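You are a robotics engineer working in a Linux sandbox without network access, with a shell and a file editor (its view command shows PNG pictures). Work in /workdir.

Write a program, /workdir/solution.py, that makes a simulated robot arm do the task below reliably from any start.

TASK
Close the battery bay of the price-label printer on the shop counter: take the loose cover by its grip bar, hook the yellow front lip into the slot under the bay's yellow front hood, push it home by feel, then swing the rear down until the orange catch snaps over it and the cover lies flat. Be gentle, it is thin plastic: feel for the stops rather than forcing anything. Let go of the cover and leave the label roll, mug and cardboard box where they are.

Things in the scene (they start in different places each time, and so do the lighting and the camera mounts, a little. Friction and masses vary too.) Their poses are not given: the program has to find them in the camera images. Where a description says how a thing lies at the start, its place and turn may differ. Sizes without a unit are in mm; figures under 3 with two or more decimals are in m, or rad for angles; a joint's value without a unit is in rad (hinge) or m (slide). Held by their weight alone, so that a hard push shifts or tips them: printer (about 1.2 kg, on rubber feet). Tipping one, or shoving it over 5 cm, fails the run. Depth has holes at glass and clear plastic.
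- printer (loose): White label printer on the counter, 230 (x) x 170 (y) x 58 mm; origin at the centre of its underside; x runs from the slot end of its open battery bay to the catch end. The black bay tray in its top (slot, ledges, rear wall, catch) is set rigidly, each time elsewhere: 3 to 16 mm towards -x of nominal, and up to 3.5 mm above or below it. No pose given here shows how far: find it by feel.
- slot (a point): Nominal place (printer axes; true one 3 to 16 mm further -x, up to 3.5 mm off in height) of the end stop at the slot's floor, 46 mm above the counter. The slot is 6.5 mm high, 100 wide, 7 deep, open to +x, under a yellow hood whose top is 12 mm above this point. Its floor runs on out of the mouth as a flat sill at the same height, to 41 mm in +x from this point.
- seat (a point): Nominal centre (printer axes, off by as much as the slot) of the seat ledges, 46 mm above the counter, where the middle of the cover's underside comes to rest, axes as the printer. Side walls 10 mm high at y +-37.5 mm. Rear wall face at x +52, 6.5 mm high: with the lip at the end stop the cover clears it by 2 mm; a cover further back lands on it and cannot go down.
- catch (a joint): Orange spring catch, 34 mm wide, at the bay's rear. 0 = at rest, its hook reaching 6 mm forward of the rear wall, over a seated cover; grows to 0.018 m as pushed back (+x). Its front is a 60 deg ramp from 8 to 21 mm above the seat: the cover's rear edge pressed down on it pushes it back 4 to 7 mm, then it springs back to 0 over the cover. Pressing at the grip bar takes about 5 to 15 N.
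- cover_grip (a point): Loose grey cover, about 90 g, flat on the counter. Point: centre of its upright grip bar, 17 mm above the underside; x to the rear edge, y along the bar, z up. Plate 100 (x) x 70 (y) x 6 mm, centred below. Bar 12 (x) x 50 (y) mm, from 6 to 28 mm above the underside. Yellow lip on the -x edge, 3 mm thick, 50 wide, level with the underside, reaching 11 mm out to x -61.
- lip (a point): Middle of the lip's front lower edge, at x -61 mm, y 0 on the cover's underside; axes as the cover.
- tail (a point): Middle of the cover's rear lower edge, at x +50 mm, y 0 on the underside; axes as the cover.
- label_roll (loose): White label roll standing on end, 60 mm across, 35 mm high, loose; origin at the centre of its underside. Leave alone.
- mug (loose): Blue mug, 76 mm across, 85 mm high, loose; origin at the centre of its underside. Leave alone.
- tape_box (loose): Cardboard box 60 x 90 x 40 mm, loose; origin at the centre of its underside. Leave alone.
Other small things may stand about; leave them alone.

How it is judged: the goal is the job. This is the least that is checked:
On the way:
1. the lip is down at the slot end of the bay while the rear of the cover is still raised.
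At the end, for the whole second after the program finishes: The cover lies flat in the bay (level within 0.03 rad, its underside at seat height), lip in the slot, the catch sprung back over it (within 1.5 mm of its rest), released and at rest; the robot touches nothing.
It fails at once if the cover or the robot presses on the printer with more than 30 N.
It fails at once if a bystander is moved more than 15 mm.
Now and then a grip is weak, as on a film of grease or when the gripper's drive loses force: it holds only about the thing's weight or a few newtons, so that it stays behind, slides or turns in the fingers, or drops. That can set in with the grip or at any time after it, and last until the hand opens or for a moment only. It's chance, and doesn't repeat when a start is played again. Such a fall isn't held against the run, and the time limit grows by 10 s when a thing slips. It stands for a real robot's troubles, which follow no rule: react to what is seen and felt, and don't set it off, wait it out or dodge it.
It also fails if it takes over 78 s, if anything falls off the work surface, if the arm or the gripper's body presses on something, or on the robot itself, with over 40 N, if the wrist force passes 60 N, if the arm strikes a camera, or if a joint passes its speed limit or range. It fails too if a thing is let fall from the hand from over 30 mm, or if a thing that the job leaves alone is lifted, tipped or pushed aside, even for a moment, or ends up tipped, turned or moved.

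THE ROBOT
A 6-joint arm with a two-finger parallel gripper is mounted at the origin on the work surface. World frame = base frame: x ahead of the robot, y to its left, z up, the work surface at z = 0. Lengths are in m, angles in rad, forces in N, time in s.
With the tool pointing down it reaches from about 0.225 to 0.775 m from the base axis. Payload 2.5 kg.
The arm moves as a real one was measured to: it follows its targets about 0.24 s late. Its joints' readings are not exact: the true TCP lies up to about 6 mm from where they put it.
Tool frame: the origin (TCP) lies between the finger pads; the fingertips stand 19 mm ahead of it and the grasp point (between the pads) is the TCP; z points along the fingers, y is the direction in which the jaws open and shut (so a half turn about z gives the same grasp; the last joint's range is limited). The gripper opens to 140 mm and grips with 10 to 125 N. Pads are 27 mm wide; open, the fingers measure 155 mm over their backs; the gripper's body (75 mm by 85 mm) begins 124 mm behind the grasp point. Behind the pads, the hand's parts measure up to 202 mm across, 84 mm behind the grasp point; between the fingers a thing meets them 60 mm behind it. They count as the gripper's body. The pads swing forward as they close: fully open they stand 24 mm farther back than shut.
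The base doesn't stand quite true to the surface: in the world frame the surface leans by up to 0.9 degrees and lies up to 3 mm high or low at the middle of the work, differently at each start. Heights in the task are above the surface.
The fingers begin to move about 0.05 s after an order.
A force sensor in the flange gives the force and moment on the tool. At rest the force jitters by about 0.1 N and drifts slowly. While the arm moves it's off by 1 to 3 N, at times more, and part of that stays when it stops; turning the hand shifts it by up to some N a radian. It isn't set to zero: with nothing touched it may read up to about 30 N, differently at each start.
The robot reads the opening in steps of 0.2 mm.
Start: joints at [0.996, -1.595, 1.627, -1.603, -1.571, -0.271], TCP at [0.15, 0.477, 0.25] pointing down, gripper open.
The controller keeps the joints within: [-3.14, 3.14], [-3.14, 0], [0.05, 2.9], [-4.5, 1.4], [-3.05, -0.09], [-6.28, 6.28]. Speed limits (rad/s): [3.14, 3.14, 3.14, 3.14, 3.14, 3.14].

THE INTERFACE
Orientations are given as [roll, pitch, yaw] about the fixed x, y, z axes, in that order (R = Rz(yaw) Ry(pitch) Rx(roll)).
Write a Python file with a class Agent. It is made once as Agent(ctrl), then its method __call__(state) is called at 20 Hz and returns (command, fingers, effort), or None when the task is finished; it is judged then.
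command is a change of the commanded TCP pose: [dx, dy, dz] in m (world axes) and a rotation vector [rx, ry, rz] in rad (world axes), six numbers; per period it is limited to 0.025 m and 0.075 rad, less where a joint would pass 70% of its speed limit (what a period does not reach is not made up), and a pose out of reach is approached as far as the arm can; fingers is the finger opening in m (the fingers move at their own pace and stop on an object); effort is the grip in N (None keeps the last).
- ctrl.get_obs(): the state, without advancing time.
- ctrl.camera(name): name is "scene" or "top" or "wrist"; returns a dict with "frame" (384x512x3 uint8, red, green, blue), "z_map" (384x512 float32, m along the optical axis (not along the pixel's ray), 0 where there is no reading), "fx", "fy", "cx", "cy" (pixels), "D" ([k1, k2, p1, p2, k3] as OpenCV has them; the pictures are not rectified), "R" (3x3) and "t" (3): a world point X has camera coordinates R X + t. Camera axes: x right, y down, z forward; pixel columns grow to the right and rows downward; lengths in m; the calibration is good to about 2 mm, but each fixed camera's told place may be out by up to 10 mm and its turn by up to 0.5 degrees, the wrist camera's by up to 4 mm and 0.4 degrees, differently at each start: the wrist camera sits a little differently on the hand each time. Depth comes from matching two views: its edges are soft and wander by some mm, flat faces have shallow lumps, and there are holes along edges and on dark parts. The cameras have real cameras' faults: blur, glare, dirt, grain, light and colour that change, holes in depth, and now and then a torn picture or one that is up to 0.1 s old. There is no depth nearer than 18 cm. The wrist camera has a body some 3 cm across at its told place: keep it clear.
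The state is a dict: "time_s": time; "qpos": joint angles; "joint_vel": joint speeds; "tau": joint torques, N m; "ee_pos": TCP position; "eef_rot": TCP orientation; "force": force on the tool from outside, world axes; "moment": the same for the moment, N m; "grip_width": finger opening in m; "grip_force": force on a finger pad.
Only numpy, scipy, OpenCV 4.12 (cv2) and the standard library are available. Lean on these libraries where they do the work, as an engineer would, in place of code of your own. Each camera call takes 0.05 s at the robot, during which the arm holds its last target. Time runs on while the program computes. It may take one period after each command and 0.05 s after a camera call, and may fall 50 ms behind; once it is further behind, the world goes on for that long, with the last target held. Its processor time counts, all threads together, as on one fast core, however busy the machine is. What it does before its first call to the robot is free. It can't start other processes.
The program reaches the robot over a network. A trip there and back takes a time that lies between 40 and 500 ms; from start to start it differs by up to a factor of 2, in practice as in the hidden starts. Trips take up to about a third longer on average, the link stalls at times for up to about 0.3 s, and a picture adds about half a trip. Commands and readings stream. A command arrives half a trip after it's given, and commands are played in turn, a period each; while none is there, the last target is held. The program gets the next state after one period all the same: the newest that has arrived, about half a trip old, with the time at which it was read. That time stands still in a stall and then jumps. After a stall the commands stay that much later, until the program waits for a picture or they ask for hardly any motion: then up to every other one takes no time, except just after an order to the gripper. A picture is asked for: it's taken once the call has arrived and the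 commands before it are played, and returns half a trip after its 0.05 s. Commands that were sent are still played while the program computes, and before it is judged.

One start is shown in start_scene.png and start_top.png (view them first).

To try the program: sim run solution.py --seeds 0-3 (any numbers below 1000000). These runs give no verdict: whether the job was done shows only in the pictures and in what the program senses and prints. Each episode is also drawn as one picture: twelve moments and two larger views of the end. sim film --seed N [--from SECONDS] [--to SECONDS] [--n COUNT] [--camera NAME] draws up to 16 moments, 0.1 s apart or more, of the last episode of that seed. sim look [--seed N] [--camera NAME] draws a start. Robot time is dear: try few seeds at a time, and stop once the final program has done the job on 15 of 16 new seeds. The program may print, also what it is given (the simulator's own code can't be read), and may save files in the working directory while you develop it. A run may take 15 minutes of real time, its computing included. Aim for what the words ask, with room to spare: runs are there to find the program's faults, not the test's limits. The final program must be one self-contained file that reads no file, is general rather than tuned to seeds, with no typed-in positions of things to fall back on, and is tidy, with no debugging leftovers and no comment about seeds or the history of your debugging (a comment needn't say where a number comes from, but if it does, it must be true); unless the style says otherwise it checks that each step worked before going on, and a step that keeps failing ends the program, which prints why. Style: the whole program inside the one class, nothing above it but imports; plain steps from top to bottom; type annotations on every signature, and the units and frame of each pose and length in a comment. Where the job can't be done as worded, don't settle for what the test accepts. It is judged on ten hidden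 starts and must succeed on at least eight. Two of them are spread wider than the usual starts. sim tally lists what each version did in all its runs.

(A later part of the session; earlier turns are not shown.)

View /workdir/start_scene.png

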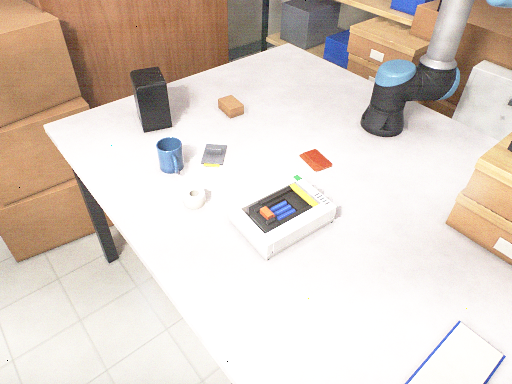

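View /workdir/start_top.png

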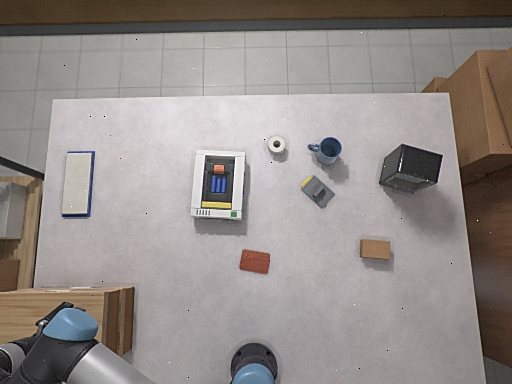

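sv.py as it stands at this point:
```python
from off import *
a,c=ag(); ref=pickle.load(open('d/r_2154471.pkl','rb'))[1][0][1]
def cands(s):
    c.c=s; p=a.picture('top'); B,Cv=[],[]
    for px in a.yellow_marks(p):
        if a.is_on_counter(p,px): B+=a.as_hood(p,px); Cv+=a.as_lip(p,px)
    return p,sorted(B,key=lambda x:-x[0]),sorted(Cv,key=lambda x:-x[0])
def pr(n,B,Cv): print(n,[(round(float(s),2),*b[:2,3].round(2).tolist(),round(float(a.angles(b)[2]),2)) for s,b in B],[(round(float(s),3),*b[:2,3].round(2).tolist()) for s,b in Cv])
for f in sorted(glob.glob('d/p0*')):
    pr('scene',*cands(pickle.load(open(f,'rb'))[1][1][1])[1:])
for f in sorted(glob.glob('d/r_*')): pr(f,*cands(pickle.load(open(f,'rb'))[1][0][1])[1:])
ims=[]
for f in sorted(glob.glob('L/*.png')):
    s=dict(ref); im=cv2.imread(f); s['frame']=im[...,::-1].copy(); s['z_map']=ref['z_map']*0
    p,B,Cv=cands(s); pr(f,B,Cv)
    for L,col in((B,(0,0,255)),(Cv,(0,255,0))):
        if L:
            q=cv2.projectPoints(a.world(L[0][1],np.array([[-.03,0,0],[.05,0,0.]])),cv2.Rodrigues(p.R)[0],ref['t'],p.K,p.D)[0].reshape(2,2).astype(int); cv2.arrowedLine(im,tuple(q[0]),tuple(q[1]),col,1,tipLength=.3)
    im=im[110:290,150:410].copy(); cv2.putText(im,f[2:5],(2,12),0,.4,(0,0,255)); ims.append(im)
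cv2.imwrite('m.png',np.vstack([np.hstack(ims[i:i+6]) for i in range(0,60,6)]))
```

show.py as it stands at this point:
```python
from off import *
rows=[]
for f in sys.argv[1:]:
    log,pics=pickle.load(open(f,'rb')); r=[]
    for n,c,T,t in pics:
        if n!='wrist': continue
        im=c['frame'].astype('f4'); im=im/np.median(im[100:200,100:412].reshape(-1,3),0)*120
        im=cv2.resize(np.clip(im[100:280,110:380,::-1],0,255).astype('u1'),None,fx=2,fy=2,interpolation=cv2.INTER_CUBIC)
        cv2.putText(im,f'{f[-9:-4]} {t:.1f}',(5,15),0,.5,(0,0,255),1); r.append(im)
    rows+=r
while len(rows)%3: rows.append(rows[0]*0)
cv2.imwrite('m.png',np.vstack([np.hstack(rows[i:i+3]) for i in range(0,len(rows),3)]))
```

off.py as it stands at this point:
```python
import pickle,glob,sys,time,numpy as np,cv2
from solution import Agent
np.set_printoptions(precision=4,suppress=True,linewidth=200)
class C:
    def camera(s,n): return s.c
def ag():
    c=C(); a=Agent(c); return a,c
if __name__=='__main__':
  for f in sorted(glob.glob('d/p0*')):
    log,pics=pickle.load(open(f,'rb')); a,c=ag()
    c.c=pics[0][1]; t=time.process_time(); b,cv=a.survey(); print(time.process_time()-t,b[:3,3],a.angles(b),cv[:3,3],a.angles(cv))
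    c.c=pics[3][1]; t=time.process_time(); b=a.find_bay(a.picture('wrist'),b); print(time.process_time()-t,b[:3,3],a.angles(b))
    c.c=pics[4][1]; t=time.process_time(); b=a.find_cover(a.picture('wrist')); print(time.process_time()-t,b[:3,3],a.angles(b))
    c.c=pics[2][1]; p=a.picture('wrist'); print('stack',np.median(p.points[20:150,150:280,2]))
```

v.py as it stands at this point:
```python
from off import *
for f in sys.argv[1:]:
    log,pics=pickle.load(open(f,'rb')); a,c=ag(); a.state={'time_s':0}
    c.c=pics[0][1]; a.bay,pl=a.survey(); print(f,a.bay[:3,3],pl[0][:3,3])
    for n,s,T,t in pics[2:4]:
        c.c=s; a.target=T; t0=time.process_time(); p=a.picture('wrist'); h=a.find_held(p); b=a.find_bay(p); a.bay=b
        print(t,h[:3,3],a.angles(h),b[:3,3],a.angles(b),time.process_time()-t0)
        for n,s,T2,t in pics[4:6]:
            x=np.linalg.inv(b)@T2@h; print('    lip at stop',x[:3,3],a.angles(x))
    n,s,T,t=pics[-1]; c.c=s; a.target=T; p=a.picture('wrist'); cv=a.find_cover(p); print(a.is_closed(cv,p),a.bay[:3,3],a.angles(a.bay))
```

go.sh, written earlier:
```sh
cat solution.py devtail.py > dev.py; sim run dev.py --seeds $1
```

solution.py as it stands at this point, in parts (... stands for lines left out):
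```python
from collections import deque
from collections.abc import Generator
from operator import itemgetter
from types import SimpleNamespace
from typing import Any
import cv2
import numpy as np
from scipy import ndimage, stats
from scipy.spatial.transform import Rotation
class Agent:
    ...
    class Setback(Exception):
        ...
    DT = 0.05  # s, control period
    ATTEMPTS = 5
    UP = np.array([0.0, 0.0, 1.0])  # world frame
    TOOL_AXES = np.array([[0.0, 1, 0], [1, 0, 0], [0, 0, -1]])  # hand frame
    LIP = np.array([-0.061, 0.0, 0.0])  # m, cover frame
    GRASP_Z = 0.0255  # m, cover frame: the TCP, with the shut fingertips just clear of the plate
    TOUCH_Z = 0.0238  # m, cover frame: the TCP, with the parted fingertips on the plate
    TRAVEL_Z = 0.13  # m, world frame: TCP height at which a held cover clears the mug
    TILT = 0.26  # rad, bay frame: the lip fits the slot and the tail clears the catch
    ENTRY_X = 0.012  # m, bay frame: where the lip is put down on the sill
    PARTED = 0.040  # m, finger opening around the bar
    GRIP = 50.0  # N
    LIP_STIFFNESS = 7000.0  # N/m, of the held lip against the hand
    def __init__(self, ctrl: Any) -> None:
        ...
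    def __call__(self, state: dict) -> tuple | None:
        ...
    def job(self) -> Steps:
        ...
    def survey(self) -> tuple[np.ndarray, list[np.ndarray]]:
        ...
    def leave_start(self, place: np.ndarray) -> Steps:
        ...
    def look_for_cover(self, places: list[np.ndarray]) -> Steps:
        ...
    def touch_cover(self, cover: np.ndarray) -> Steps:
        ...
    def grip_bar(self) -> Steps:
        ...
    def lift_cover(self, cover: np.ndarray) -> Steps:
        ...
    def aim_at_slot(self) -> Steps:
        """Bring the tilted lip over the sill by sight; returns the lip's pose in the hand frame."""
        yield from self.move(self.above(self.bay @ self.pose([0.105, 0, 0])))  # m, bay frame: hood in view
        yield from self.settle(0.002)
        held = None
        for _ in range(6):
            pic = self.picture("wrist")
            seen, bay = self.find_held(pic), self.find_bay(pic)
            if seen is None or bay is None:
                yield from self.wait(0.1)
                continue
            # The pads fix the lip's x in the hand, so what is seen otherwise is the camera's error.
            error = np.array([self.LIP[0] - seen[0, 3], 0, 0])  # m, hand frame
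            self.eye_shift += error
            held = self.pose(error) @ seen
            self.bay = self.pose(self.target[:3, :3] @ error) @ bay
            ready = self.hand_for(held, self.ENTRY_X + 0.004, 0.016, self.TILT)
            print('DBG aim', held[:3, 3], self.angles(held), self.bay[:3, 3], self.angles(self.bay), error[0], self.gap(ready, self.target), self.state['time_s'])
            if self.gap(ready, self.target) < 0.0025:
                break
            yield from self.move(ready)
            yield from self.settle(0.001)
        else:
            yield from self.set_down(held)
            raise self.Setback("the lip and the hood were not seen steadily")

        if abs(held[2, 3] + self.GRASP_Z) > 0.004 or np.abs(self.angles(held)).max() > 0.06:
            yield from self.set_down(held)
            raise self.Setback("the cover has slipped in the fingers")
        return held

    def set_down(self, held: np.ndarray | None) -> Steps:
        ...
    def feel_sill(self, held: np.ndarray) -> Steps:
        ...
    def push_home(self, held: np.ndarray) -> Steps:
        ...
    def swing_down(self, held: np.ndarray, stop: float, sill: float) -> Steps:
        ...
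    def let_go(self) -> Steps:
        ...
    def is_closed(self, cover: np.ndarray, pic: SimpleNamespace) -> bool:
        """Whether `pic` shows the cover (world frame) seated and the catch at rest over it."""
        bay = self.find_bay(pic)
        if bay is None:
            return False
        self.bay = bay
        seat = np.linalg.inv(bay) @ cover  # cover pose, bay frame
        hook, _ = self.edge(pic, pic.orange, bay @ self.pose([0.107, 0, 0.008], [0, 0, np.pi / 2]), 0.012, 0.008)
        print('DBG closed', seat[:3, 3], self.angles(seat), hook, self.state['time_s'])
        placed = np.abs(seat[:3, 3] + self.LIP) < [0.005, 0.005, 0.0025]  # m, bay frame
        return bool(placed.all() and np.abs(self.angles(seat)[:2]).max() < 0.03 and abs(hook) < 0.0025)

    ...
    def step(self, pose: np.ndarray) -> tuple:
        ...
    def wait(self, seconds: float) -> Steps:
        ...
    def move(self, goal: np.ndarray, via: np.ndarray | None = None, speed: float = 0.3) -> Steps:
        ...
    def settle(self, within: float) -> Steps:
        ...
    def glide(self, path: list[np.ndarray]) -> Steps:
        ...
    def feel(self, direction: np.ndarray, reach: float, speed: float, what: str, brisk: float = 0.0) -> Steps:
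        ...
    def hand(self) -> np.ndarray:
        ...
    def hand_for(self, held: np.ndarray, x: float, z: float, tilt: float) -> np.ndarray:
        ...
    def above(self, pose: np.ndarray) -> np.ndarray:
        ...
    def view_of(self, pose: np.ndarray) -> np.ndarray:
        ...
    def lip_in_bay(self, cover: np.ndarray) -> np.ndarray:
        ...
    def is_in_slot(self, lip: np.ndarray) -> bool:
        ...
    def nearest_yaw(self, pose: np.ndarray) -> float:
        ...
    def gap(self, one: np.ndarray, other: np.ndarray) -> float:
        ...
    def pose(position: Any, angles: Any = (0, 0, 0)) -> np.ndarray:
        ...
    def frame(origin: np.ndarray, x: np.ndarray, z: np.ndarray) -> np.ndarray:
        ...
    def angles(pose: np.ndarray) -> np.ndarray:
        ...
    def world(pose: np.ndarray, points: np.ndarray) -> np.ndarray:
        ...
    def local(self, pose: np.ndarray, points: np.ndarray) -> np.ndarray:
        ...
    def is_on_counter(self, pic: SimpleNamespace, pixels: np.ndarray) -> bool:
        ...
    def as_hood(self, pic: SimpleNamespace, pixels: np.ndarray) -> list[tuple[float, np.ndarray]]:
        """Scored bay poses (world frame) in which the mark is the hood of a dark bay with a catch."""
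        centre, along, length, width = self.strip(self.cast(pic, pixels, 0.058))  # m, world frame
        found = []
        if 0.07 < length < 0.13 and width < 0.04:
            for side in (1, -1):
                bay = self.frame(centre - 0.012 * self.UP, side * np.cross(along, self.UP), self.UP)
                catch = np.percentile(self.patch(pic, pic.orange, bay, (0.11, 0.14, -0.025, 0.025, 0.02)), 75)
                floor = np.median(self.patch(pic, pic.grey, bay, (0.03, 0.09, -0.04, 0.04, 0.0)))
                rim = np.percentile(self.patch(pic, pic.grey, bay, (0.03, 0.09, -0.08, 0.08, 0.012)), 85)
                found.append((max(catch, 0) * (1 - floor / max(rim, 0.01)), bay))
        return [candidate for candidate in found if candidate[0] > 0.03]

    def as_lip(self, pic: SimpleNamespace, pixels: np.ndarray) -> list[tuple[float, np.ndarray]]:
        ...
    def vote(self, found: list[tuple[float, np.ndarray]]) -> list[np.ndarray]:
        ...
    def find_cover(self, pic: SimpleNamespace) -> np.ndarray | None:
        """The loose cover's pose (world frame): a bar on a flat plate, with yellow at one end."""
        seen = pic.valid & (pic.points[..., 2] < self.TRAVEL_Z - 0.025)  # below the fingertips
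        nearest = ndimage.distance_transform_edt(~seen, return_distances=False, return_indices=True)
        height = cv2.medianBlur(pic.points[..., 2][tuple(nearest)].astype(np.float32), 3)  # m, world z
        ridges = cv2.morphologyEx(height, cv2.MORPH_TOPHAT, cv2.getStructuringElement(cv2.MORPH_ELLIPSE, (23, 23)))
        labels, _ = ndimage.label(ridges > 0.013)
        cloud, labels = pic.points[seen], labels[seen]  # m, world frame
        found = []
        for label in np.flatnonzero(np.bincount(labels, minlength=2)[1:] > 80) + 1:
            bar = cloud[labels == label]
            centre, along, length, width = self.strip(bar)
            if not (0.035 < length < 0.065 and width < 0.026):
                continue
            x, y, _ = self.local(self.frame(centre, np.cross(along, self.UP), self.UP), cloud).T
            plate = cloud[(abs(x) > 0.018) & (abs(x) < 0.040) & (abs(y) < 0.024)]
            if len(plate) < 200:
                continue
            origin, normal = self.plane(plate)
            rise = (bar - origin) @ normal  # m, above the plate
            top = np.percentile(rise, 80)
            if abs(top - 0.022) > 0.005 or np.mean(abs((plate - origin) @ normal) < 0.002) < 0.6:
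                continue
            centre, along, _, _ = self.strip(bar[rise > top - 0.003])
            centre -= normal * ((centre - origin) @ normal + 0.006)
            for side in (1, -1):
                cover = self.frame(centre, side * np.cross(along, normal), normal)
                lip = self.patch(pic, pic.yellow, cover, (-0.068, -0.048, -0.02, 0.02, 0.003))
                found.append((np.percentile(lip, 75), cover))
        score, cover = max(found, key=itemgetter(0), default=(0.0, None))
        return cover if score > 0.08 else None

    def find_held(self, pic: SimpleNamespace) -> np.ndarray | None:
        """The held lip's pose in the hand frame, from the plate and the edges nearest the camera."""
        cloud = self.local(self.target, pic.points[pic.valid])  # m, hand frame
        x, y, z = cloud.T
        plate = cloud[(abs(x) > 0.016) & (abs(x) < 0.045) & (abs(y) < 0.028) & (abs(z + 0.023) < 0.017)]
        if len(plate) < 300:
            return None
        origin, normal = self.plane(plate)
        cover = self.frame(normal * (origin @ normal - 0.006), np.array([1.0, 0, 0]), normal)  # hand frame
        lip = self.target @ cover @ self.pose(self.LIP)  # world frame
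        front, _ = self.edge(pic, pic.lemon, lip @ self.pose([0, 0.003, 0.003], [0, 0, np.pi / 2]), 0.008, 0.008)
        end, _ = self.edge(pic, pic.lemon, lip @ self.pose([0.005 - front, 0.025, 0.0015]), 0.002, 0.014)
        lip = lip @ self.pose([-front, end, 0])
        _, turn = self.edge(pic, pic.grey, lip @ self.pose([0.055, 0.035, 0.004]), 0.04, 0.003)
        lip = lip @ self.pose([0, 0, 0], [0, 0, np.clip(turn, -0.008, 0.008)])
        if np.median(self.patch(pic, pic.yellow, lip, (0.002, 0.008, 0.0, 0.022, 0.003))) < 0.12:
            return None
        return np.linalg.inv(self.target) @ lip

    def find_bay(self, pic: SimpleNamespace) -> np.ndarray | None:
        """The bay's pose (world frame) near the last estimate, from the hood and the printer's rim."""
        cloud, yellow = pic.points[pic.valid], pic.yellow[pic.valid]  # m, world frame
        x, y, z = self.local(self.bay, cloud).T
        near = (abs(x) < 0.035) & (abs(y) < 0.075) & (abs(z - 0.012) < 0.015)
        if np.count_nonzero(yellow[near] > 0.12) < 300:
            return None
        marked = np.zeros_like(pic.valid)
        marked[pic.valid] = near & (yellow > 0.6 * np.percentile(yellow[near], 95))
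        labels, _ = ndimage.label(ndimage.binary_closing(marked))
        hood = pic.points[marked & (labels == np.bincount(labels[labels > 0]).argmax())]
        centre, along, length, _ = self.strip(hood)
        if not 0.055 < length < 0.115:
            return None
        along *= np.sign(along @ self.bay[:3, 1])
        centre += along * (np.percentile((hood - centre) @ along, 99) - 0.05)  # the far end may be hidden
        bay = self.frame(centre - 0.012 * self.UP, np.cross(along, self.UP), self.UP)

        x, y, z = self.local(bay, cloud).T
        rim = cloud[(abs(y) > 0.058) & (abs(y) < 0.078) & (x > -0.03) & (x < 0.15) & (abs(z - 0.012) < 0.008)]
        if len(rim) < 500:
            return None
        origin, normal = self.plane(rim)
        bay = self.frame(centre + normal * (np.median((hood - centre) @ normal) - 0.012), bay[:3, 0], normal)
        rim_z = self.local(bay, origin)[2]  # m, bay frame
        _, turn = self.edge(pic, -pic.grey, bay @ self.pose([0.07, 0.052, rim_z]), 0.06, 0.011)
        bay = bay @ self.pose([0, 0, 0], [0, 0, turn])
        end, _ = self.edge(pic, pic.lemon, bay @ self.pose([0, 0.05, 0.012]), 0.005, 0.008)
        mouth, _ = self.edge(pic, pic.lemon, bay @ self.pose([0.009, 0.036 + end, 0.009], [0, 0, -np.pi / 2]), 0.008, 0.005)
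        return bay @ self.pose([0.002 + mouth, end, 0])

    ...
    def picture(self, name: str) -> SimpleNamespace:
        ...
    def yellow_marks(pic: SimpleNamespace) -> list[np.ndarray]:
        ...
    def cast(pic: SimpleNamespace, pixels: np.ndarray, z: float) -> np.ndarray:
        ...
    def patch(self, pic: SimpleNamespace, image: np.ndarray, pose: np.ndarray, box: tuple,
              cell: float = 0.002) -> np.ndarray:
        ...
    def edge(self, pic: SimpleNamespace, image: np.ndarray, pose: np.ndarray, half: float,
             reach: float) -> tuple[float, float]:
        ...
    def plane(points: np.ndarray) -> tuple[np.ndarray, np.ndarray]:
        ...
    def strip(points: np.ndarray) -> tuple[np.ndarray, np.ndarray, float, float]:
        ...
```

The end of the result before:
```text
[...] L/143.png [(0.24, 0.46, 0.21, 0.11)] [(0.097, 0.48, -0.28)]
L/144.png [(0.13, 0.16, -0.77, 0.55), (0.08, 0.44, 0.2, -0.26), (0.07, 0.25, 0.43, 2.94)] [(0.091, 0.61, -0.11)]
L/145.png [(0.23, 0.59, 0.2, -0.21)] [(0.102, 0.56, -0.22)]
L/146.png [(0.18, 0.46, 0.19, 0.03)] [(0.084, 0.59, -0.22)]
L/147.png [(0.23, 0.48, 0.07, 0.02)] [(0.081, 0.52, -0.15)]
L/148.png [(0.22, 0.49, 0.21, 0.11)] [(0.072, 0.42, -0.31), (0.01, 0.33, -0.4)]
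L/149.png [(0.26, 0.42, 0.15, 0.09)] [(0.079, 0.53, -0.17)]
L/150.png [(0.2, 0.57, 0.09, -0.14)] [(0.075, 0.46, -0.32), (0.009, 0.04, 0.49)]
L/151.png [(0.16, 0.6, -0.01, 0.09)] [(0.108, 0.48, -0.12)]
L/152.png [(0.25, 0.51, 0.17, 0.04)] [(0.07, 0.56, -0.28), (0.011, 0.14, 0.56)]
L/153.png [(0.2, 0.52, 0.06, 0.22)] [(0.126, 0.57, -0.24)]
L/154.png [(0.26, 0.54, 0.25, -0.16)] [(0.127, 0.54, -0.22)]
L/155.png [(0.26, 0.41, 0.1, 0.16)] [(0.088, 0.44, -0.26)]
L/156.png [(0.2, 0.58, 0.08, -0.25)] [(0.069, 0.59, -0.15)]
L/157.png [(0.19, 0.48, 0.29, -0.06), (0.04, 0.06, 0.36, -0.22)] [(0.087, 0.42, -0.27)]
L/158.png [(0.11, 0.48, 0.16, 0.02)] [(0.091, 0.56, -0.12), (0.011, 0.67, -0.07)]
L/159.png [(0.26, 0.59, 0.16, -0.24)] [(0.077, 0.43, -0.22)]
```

```bash
cd /workdir; python3 - <<'E'
s=open('solution.py').read()
s=s.replace("""                rim = np.percentile(self.patch(pic, pic.grey, bay, (0.03, 0.09, -0.08, 0.08, 0.012)), 85)
                found.append((max(catch, 0) * (1 - floor / max(rim, 0.01)), bay))
""","""                rim, tint = (np.percentile(self.patch(pic, image, bay, (0.03, 0.09, -0.08, 0.08, 0.012)), 85)
                             for image in (pic.grey, pic.orange))
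                if rim > max(floor, 0.4) and tint < 0.08:
                    found.append((catch * (1 - floor / rim), bay))
""")
open('solution.py','w').write(s)
E
python3 sv.py | cut -d']' -f1 | grep -E '\), \(|\[$'; sh go.sh 2,6-10 || sh go.sh 6-10
```

```text
scene [(0.23, 0.51, 0.09, 0.33), (0.04, 0.51, 0.09, -2.82)
L/117.png [(0.25, 0.49, -0.02, -0.08), (0.14, 0.49, -0.02, 3.06)
L/140.png [
L/148.png [
seed 2: ran (48.27 s, 0.97 s of it while the program computed)
  peaks (forces smoothed over 0.04 s; joint_speed as a share of its limit): {'wrist_N': 10.65, 'joint_speed': 0.36}
  printed:
    DBG touch 0.00017419090102520005 10.2833
    DBG aim [-0.061  -0.0005 -0.0311] [-0.0286 -0.0028 -0.0027] [0.4099 0.2298 0.0512] [ 0.0074 -0.0129 -0.226 ] -0.0006362991219009961 0.049157426720887215 15.3833
    DBG aim [-0.061  -0.0001 -0.0311] [-0.0284 -0.0021 -0.0015] [0.4106 0.23   0.0521] [ 0.0084 -0.0132 -0.2344] 0.00010167400744681698 0.0014598390225974104 17.1833
    At 18.5 s: the cover has slipped in the fingers.
    DBG closed [ 0.0772 -0.0009  0.0132] [ 0.0067 -0.2148 -0.0237] -0.0019174761688606446 20.7583
    DBG touch 0.0004883558896756554 24.8167
    DBG aim [-0.061   0.0006 -0.026 ] [-0.006  -0.0015  0.0012] [0.4105 0.2298 0.0511] [ 0.009  -0.0128 -0.2256] 0.0002543458759519668 0.04282565541048318 27.675
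    DBG aim [-0.061   0.001  -0.0258] [-0.0081 -0.0004 -0.002 ] [0.4107 0.2301 0.052 ] [ 0.0088 -0.0122 -0.2322] -0.00019842576390038946 0.0007882343339922071 29.4083
    DBG sill 0.00016093824323784177 3.5083233347785168 32.9
    DBG stop -0.00015902918211302408 38.75
    DBG seat -0.0007317875321717099 44.3333
    DBG closed [0.0618 0.     0.0003] [ 0.0018 -0.0009 -0.0271] 0.0 46.45
    The cover lies flat in the bay with the catch over it.
    d/r_2164336.pkl
seed 6: ran (60.45 s, 0.48 s of it while the program computed)
  peaks (forces smoothed over 0.04 s; joint_speed as a share of its limit): {'wrist_N': 10.74, 'joint_speed': 0.42}
  printed:
    DBG touch -0.00360304037662202 10.7583
    DBG aim [-0.061   0.0009 -0.0256] [-0.0016  0.0014  0.008 ] [0.5985 0.121  0.0529] [-0.0062  0.0042 -0.0337] -0.0007181046566490656 0.03866630736460883 14.7667
    DBG aim [-0.061   0.0022 -0.0255] [0.     0.0019 0.0035] [0.5996 0.1214 0.0534] [-0.0088  0.0049 -0.0373] 0.00020360146910763932 0.0013179368478403433 16.4083
    DBG sill -0.0001277943644245323 4.05444484408703 19.7917
    DBG stop -0.0005364892025072621 25.725
    DBG seat -0.0004437265589470056 31.0417
    DBG touch 3.564676202433281e-05 37.325
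    At 37.4 s: the cover lay flat already, so it was only pressed down.
    DBG touch -4.842202005513052e-05 43.85
    At 43.9 s: the cover lay flat already, so it was only pressed down.
    DBG touch 4.8493234228945414e-05 50.3
    At 50.4 s: the cover lay flat already, so it was only pressed down.
    DBG touch 3.223395009410018e-05 56.625
    At 56.7 s: the cover lay flat already, so it was only pressed down.
    Stopped, the bay is not known to be closed: 5 attempts failed.
    d/r_2164629.pkl
seed 7: ran (33.82 s, 0.46 s of it while the program computed)
  peaks (forces smoothed over 0.04 s; joint_speed as a share of its limit): {'wrist_N': 9.0, 'joint_speed': 0.44}
  printed:
    DBG touch -0.0021131437996186643 9.9083
    DBG aim [-0.061   0.0004 -0.0256] [0.0013 0.0002 0.0038] [0.5028 0.1387 0.0545] [ 0.0023 -0.0153 -0.1362] 0.0009099334055940322 0.04134353877220186 13.7583
    DBG aim [-0.061   0.0008 -0.0256] [-0.0002 -0.0002 -0.0007] [0.5025 0.1395 0.0551] [ 0.0017 -0.0156 -0.1364] -4.557226648105317e-06 0.0010513644630714457 15.4667
    DBG sill -8.439944443262512e-05 3.6625431198957665 18.8417
    DBG stop -0.0001614603341494325 24.6333
    DBG seat -0.0005309776584290666 30.0333
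    DBG closed [0.0614 0.0006 0.0003] [ 0.0013 -0.0006 -0.0149] 0.0011840000000000006 32.025
    The cover lies flat in the bay with the catch over it.
    d/r_2164111.pkl
seed 8: ran (34.03 s, 0.28 s of it while the program computed)
  peaks (forces smoothed over 0.04 s; joint_speed as a share of its limit): {'wrist_N': 10.83, 'joint_speed': 0.43}
  printed:
    DBG touch -0.002018375790035276 9.9
    DBG aim [-0.061  -0.0014 -0.0258] [ 0.0005 -0.0005  0.008 ] [0.5168 0.1189 0.0476] [-0.0093 -0.0061  0.2192] 0.0014339905937532094 0.04324868078427992 13.9
    DBG aim [-0.061  -0.0008 -0.0257] [0.0032 0.0003 0.008 ] [0.5175 0.1194 0.0483] [-0.0095 -0.0052  0.2182] 0.00033798068512452817 0.0010375534684744095 15.5917
    DBG sill -0.00011064803095285419 3.8008953071505402 18.975
    DBG stop -0.0002662249004210526 24.825
    DBG seat -0.0004401712685685198 30.225
    DBG closed [ 0.0621 -0.0012  0.0004] [-0.0056  0.0004 -0.0088] 0.0006480000000000001 32.275
    The cover lies flat in the bay with the catch over it.
    d/r_2164143.pkl
seed 9: ran (33.46 s, 0.05 s of it while the program computed)
  peaks (forces smoothed over 0.04 s; joint_speed as a share of its limit): {'wrist_N': 10.41, 'joint_speed': 0.37}
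  printed:
    DBG touch -0.0005779482769234685 9.0
    DBG aim [-0.061  -0.0013 -0.0258] [-0.001  -0.0009 -0.    ] [0.4953 0.1351 0.0504] [-0.0055  0.002   0.2205] -0.001058858598633916 0.0510596588838594 14.0083
    DBG aim [-0.061  -0.0011 -0.0256] [-0.0011  0.0009 -0.0026] [0.4958 0.1354 0.0511] [-0.0079  0.0025  0.2163] -5.869064277169711e-05 0.000844448237517999 15.6583
    DBG sill -0.0001291419623231961 3.7187881304911015 18.9833
    DBG stop 0.00018206862942771185 24.5333
    DBG seat -0.0002605879076701574 29.6083
    DBG closed [0.0624 0.0001 0.0001] [ 0.0014 -0.0003 -0.0037] -0.0003680000000000001 31.65
    The cover lies flat in the bay with the catch over it.
    d/r_2164836.pkl
seed 10: ran (33.34 s)
  peaks (forces smoothed over 0.04 s; joint_speed as a share of its limit): {'wrist_N': 10.1, 'joint_speed': 0.6}
  printed:
    DBG touch 0.0011944353236718087 8.5167
    DBG aim [-0.061  -0.0007 -0.0255] [-0.0033  0.004   0.0021] [0.4465 0.0649 0.0493] [-0.0047  0.0053 -0.1895] 0.0030679651785860407 0.0418385376541438 12.7583
    DBG aim [-0.061  -0.0002 -0.0255] [-0.0018  0.0041 -0.0033] [0.4475 0.0652 0.05  ] [-0.0046  0.0059 -0.1917] 0.0003534307171740858 0.0011789282804424343 14.5583
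    DBG sill -2.0872573267415972e-05 4.419797400380821 18.0083
    DBG stop -0.0003076754980464447 23.9167
    DBG seat -0.0006207075475247061 29.4083
    DBG closed [ 0.0615 -0.0011  0.0003] [-0.0001  0.0016  0.0042] 0.0005920000000000003 31.5167
    The cover lies flat in the bay with the catch over it.
    d/r_2164864.pkl
seed 2 drawn, picture: /workdir/pics/film_16_2.png
seed 6 drawn, picture: /workdir/pics/film_16_6.png
seed 7 drawn, picture: /workdir/pics/film_16_7.png
seed 8 drawn, picture: /workdir/pics/film_16_8.png
seed 9 drawn, picture: /workdir/pics/film_16_9.png
seed 10 drawn, picture: /workdir/pics/film_16_10.png
6 run
```

```bash
cd /workdir; python3 show.py d/r_2164629.pkl d/r_2164336.pkl; cat > v.py <<'E'
from off import *
log,pics=pickle.load(open('d/r_2164629.pkl','rb')); a,c=ag()
a.bay=a.pose([0.5996,0.1214,0.0534],[0,0,-.037])
n,s,T,t=pics[-1]; c.c=s; a.target=T; p=a.picture('wrist')
L=a.local(a.bay,p.points); m=p.valid&(abs(L[...,0])<.035)&(abs(L[...,1])<.075); print(m.sum(),(p.yellow[m]>.12).sum(),np.percentile(p.yellow[m],[50,80,95]))
im=np.hstack([np.clip(p.yellow*500,0,255),p.valid*255]).astype('u1'); cv2.imwrite('m2.png',im)
E
python3 v.py
```

View /workdir/m.png

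View /workdir/m2.png

```text
6208 1233 [-0.0227  0.1187  0.3143]
```

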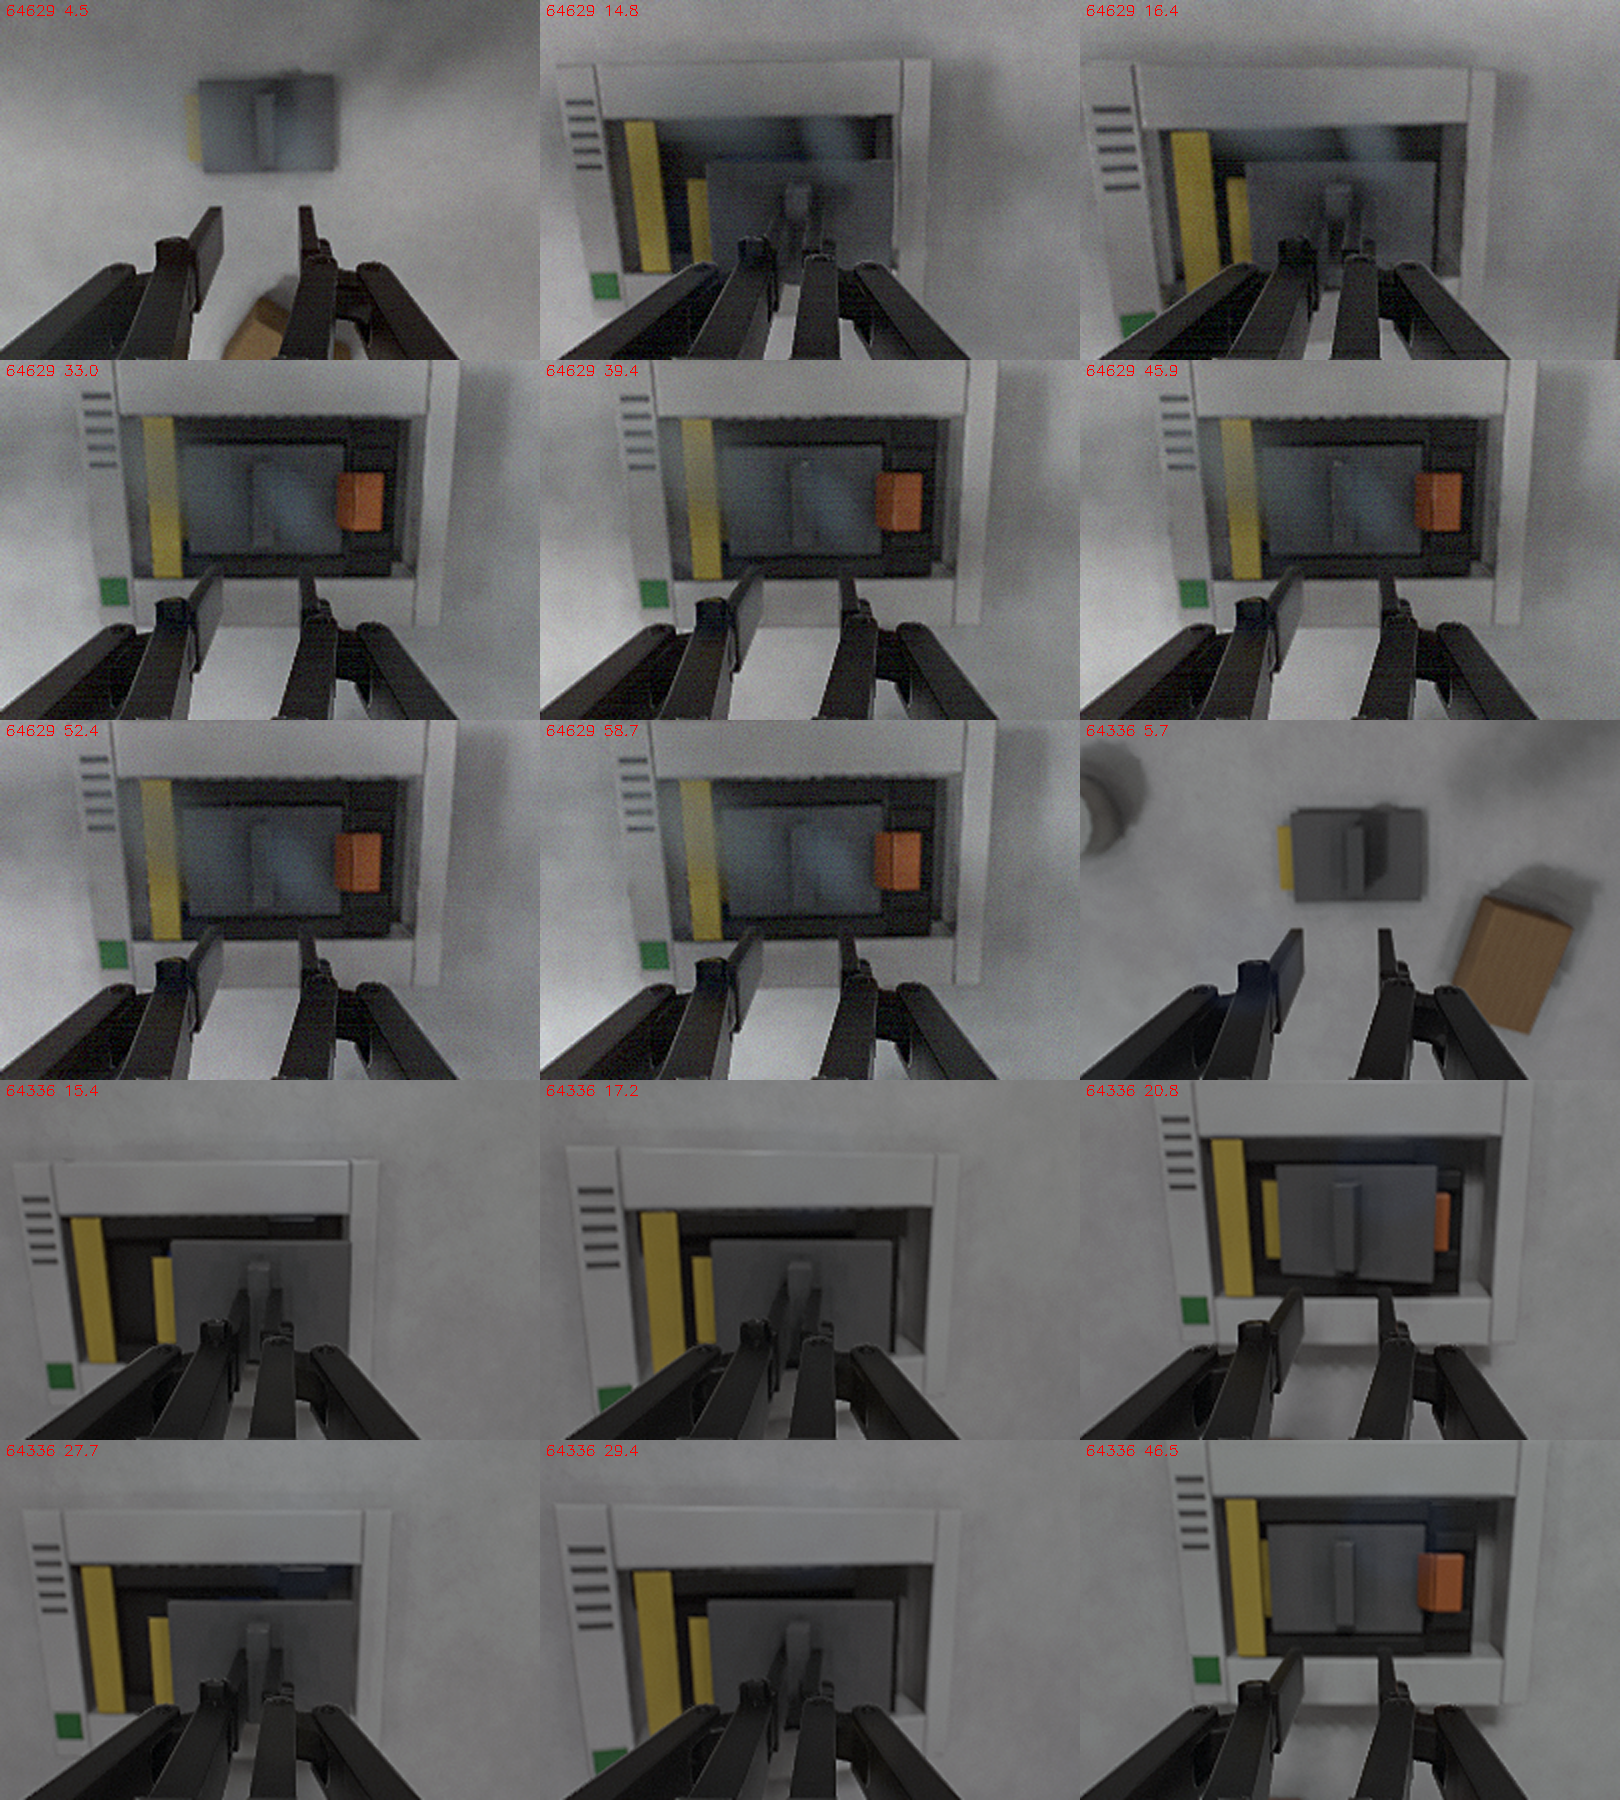

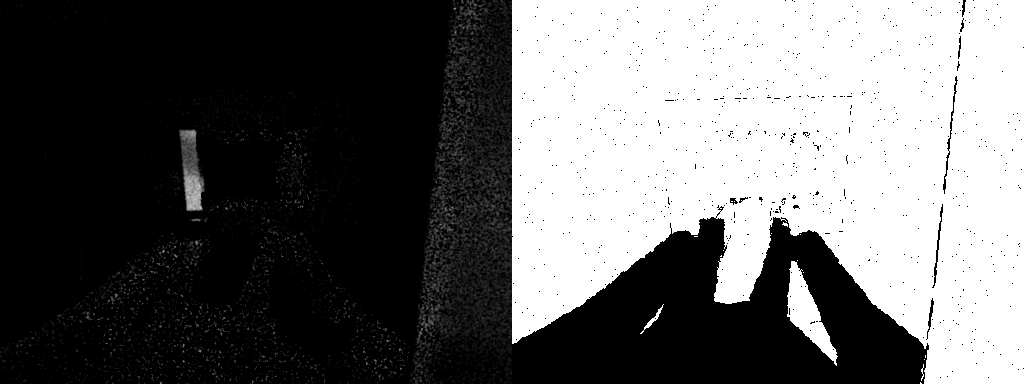

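```bash
cd /workdir; python3 - <<'E'
s=open('solution.py').read()
def R(a,b):
    global s
    assert a in s,a
    s=s.replace(a,b)
R("""                rim, tint = (np.percentile(self.patch(pic, image, bay, (0.03, 0.09, -0.08, 0.08, 0.012)), 85)
                             for image in (pic.grey, pic.orange))
                if rim > max(floor, 0.4) and tint < 0.08:""","""                rim = np.percentile(self.patch(pic, pic.grey, bay, (0.03, 0.09, -0.08, 0.08, 0.012)), 85)
                tint = np.median(self.patch(pic, pic.orange, bay, (0.03, 0.09, -0.08, 0.08, 0.012)))
                if rim > max(floor, 0.4) and tint < 0.1:""")
R("tint < 0.08:","tint < 0.1:")
R("""        _, turn = self.edge(pic, pic.grey, lip @ self.pose([0.055, 0.035, 0.004]), 0.04, 0.003)
        lip = lip @ self.pose([0, 0, 0], [0, 0, np.clip(turn, -0.008, 0.008)])
""","")
R("0.022, 0.003))) < 0.12:","0.022, 0.003))) < 0.05:")
R("""        if np.count_nonzero(yellow[near] > 0.12) < 300:
            return None
        marked = np.zeros_like(pic.valid)
        marked[pic.valid] = near & (yellow > 0.6 * np.percentile(yellow[near], 95))
        labels, _ = ndimage.label(ndimage.binary_closing(marked))
        hood = pic.points[marked & (labels == np.bincount(labels[labels > 0]).argmax())]
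        centre, along, length, _ = self.strip(hood)
        if not 0.055 < length < 0.115:
            return None
""","""        marked = np.zeros_like(pic.valid)
        marked[pic.valid] = near & (yellow > 0.06)
        labels, _ = ndimage.label(ndimage.binary_opening(ndimage.binary_closing(marked), np.ones((5, 5))))
        hood = pic.points[marked & (labels > 0) & (labels == np.bincount(labels[labels > 0], minlength=2).argmax())]
        if len(hood) < 400:
            return None
        centre, along, length, width = self.strip(hood)
        if not (0.055 < length < 0.115 and width < 0.03):
            return None
""")
R("""        end, _ = self.edge(pic, pic.lemon, bay @ self.pose([0, 0.05, 0.012]), 0.005, 0.008)
""","""        end, _ = self.edge(pic, pic.lemon, bay @ self.pose([0, 0.05, 0.012]), 0.005, 0.008)
        if abs(end - side) > 0.0035:  # the hood ends at the rim
            return None
""")
R("""        _, turn = self.edge(pic, -pic.grey, bay @ self.pose([0.07, 0.052, rim_z]), 0.06, 0.011)
""","""        side, turn = self.edge(pic, -pic.grey, bay @ self.pose([0.07, 0.052, rim_z]), 0.06, 0.014)
        side -= 0.07 * turn  # m, bay frame: how far the rim is from its place, at the hood
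""")
R("return cover if score > 0.08 else None","return cover if score > 0.04 else None")
R("""            if seen is None or bay is None:
                yield from self.wait(0.1)
                continue
""","""            if seen is None or bay is None:  # perhaps dirt on the lens: look from a little aside
                yield from self.move(self.pose(0.008 * (self.UP - self.bay[:3, 1])) @ self.target)
                yield from self.settle(0.001)
                continue
""")
R("""            ready = self.hand_for(held, self.ENTRY_X + 0.004, 0.016, self.TILT)
""","""            previous, ready = ready, self.hand_for(held, self.ENTRY_X + 0.004, 0.016, self.TILT)
""")
R("""            if self.gap(ready, self.target) < 0.0025:
""","""            if previous is not None and self.gap(ready, previous) < 0.0025:  # two looks agree
""")
R("""        held = None
        for _ in range(6):""","""        held, ready = None, None  # lip pose, hand frame; hand pose over the sill, world frame
        for _ in range(6):""")
R("""        bay = self.find_bay(pic)
        if bay is None:
            return False
        self.bay = bay
""","""        bay = self.find_bay(pic)
        self.bay = bay = self.bay if bay is None else bay
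""")
open('solution.py','w').write(s)
E
python3 sv.py | cut -d']' -f1 | grep -E '\), \(|\[$'
cat > sm.py <<'E'
from off import *
import builtins
rng=np.random.default_rng(0); a,c=ag(); a.state={'time_s':0}
def smudge(s,al):
    s=dict(s); f=s['frame'].astype('f4'); g=np.median(f[100:200,100:412],axis=(0,1))*rng.uniform(.6,1.1)*np.array([.92,1,1.08])
    y,x=np.indices(f.shape[:2]); w=al*np.exp(-((x-rng.uniform(160,220))**2+(y-rng.uniform(140,220))**2)/2/rng.uniform(10,25)**2)[...,None]
    s['frame']=np.clip(f*(1-w)+g*w,0,255).astype('u1'); return s
res=[]
for f in sorted(glob.glob('d/r_*')):
    log,pics=pickle.load(open(f,'rb'))
    if len(pics)<5 or f=='d/r_2159328.pkl': continue
    k=2 if pics[1][0]=='scene' else 1
    c.c=pics[0][1]; a.bay=b0=a.survey()[0]; out=[]
    for n,s,T,t in pics[k+1:k+3]+pics[-1:]:
        c.c=s; a.target=T; p=a.picture('wrist'); b=a.find_bay(p); h=a.find_held(p)
        if b is None: out.append('NONE'); continue
        bad=0;mx=0
        for i in range(8):
            c.c=smudge(s,.7); q=a.picture('wrist'); b2=a.find_bay(q); h2=a.find_held(q) if h is not None else None
            if b2 is None or (h is not None and h2 is None): bad+=1
            else: mx=max(mx,a.gap(b,b2),a.gap(h,h2) if h is not None else 0)
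        out.append(f'{(1e3*a.local(b0,b[:3,3])).round(1)} {a.angles(b)[2]:.3f} h{h[1,3]*1e3 if h is not None else 0:.1f} bad{bad} {mx*1e3:.1f}'); a.bay=b
    print(f[-9:-4],' | '.join(out))
E
python3 sm.py
```

```text
scene [(0.23, 0.51, 0.09, 0.33), (0.04, 0.51, 0.09, -2.82)
L/117.png [(0.25, 0.49, -0.02, -0.08), (0.14, 0.49, -0.02, 3.06)
L/157.png [(0.19, 0.48, 0.29, -0.06), (0.04, 0.06, 0.36, -0.22)
54471 NONE | [-5.  -6.6 12. ] -0.278 h-0.6 bad0 0.2 | [-6.7 -7.7 10.7] -0.276 h0.0 bad0 0.1
54477 [  2.6 -16.4   3.5] 0.332 h-1.1 bad0 0.5 | [  3. -16.   3.] 0.330 h-0.8 bad0 0.4 | [  2.1 -16.    2.6] 0.329 h0.0 bad0 0.3
59659 [3.7 4.5 2.1] -0.107 h-2.2 bad0 0.4 | [4.6 5.1 2.8] -0.104 h-2.1 bad0 0.2 | [3.9 4.6 1.8] -0.105 h0.0 bad0 0.2
59674 [2.2 5.6 0.4] 0.089 h0.1 bad0 0.3 | [1.5 6.1 0.6] 0.091 h0.7 bad0 0.4 | [ 1.8  5.7 -0.2] 0.091 h0.0 bad0 0.2
59722 NONE | [9.5 4.3 3.1] -0.233 h-0.8 bad0 0.3 | [7.8 3.7 1.9] -0.239 h0.0 bad0 3.3
64111 [ 3.5  2.6 10.4] -0.137 h0.4 bad0 0.2 | [ 2.6  3.3 10.9] -0.137 h0.8 bad0 0.3 | [2.7 2.6 9.9] -0.137 h0.0 bad0 0.2
64143 NONE | [1.8 7.4 3.8] 0.218 h-0.8 bad0 0.2 | [2.1 7.1 3.3] 0.222 h0.0 bad0 0.1
64336 [-6.5 -7.5  4.8] -0.227 h-0.5 bad0 0.4 | [-5.8 -7.2  6. ] -0.234 h-0.1 bad0 0.4 | [-6.  -7.6  4.6] -0.228 h0.0 bad0 0.1
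64629 NONE | [ 6.1  3.6 10.9] -0.037 h2.2 bad0 0.4 | [5.7 3.3 9.5] -0.045 h0.0 bad1 0.3
64836 [-7.8 -1.1  4.9] 0.220 h-1.3 bad0 0.3 | [-7.3 -1.   5.9] 0.217 h-1.2 bad0 0.2 | [-7.7 -0.9  4.7] 0.217 h0.0 bad0 0.2
64864 NONE | [ 0.5 -1.4  1.8] -0.191 h-0.2 bad0 0.2 | NONE
```

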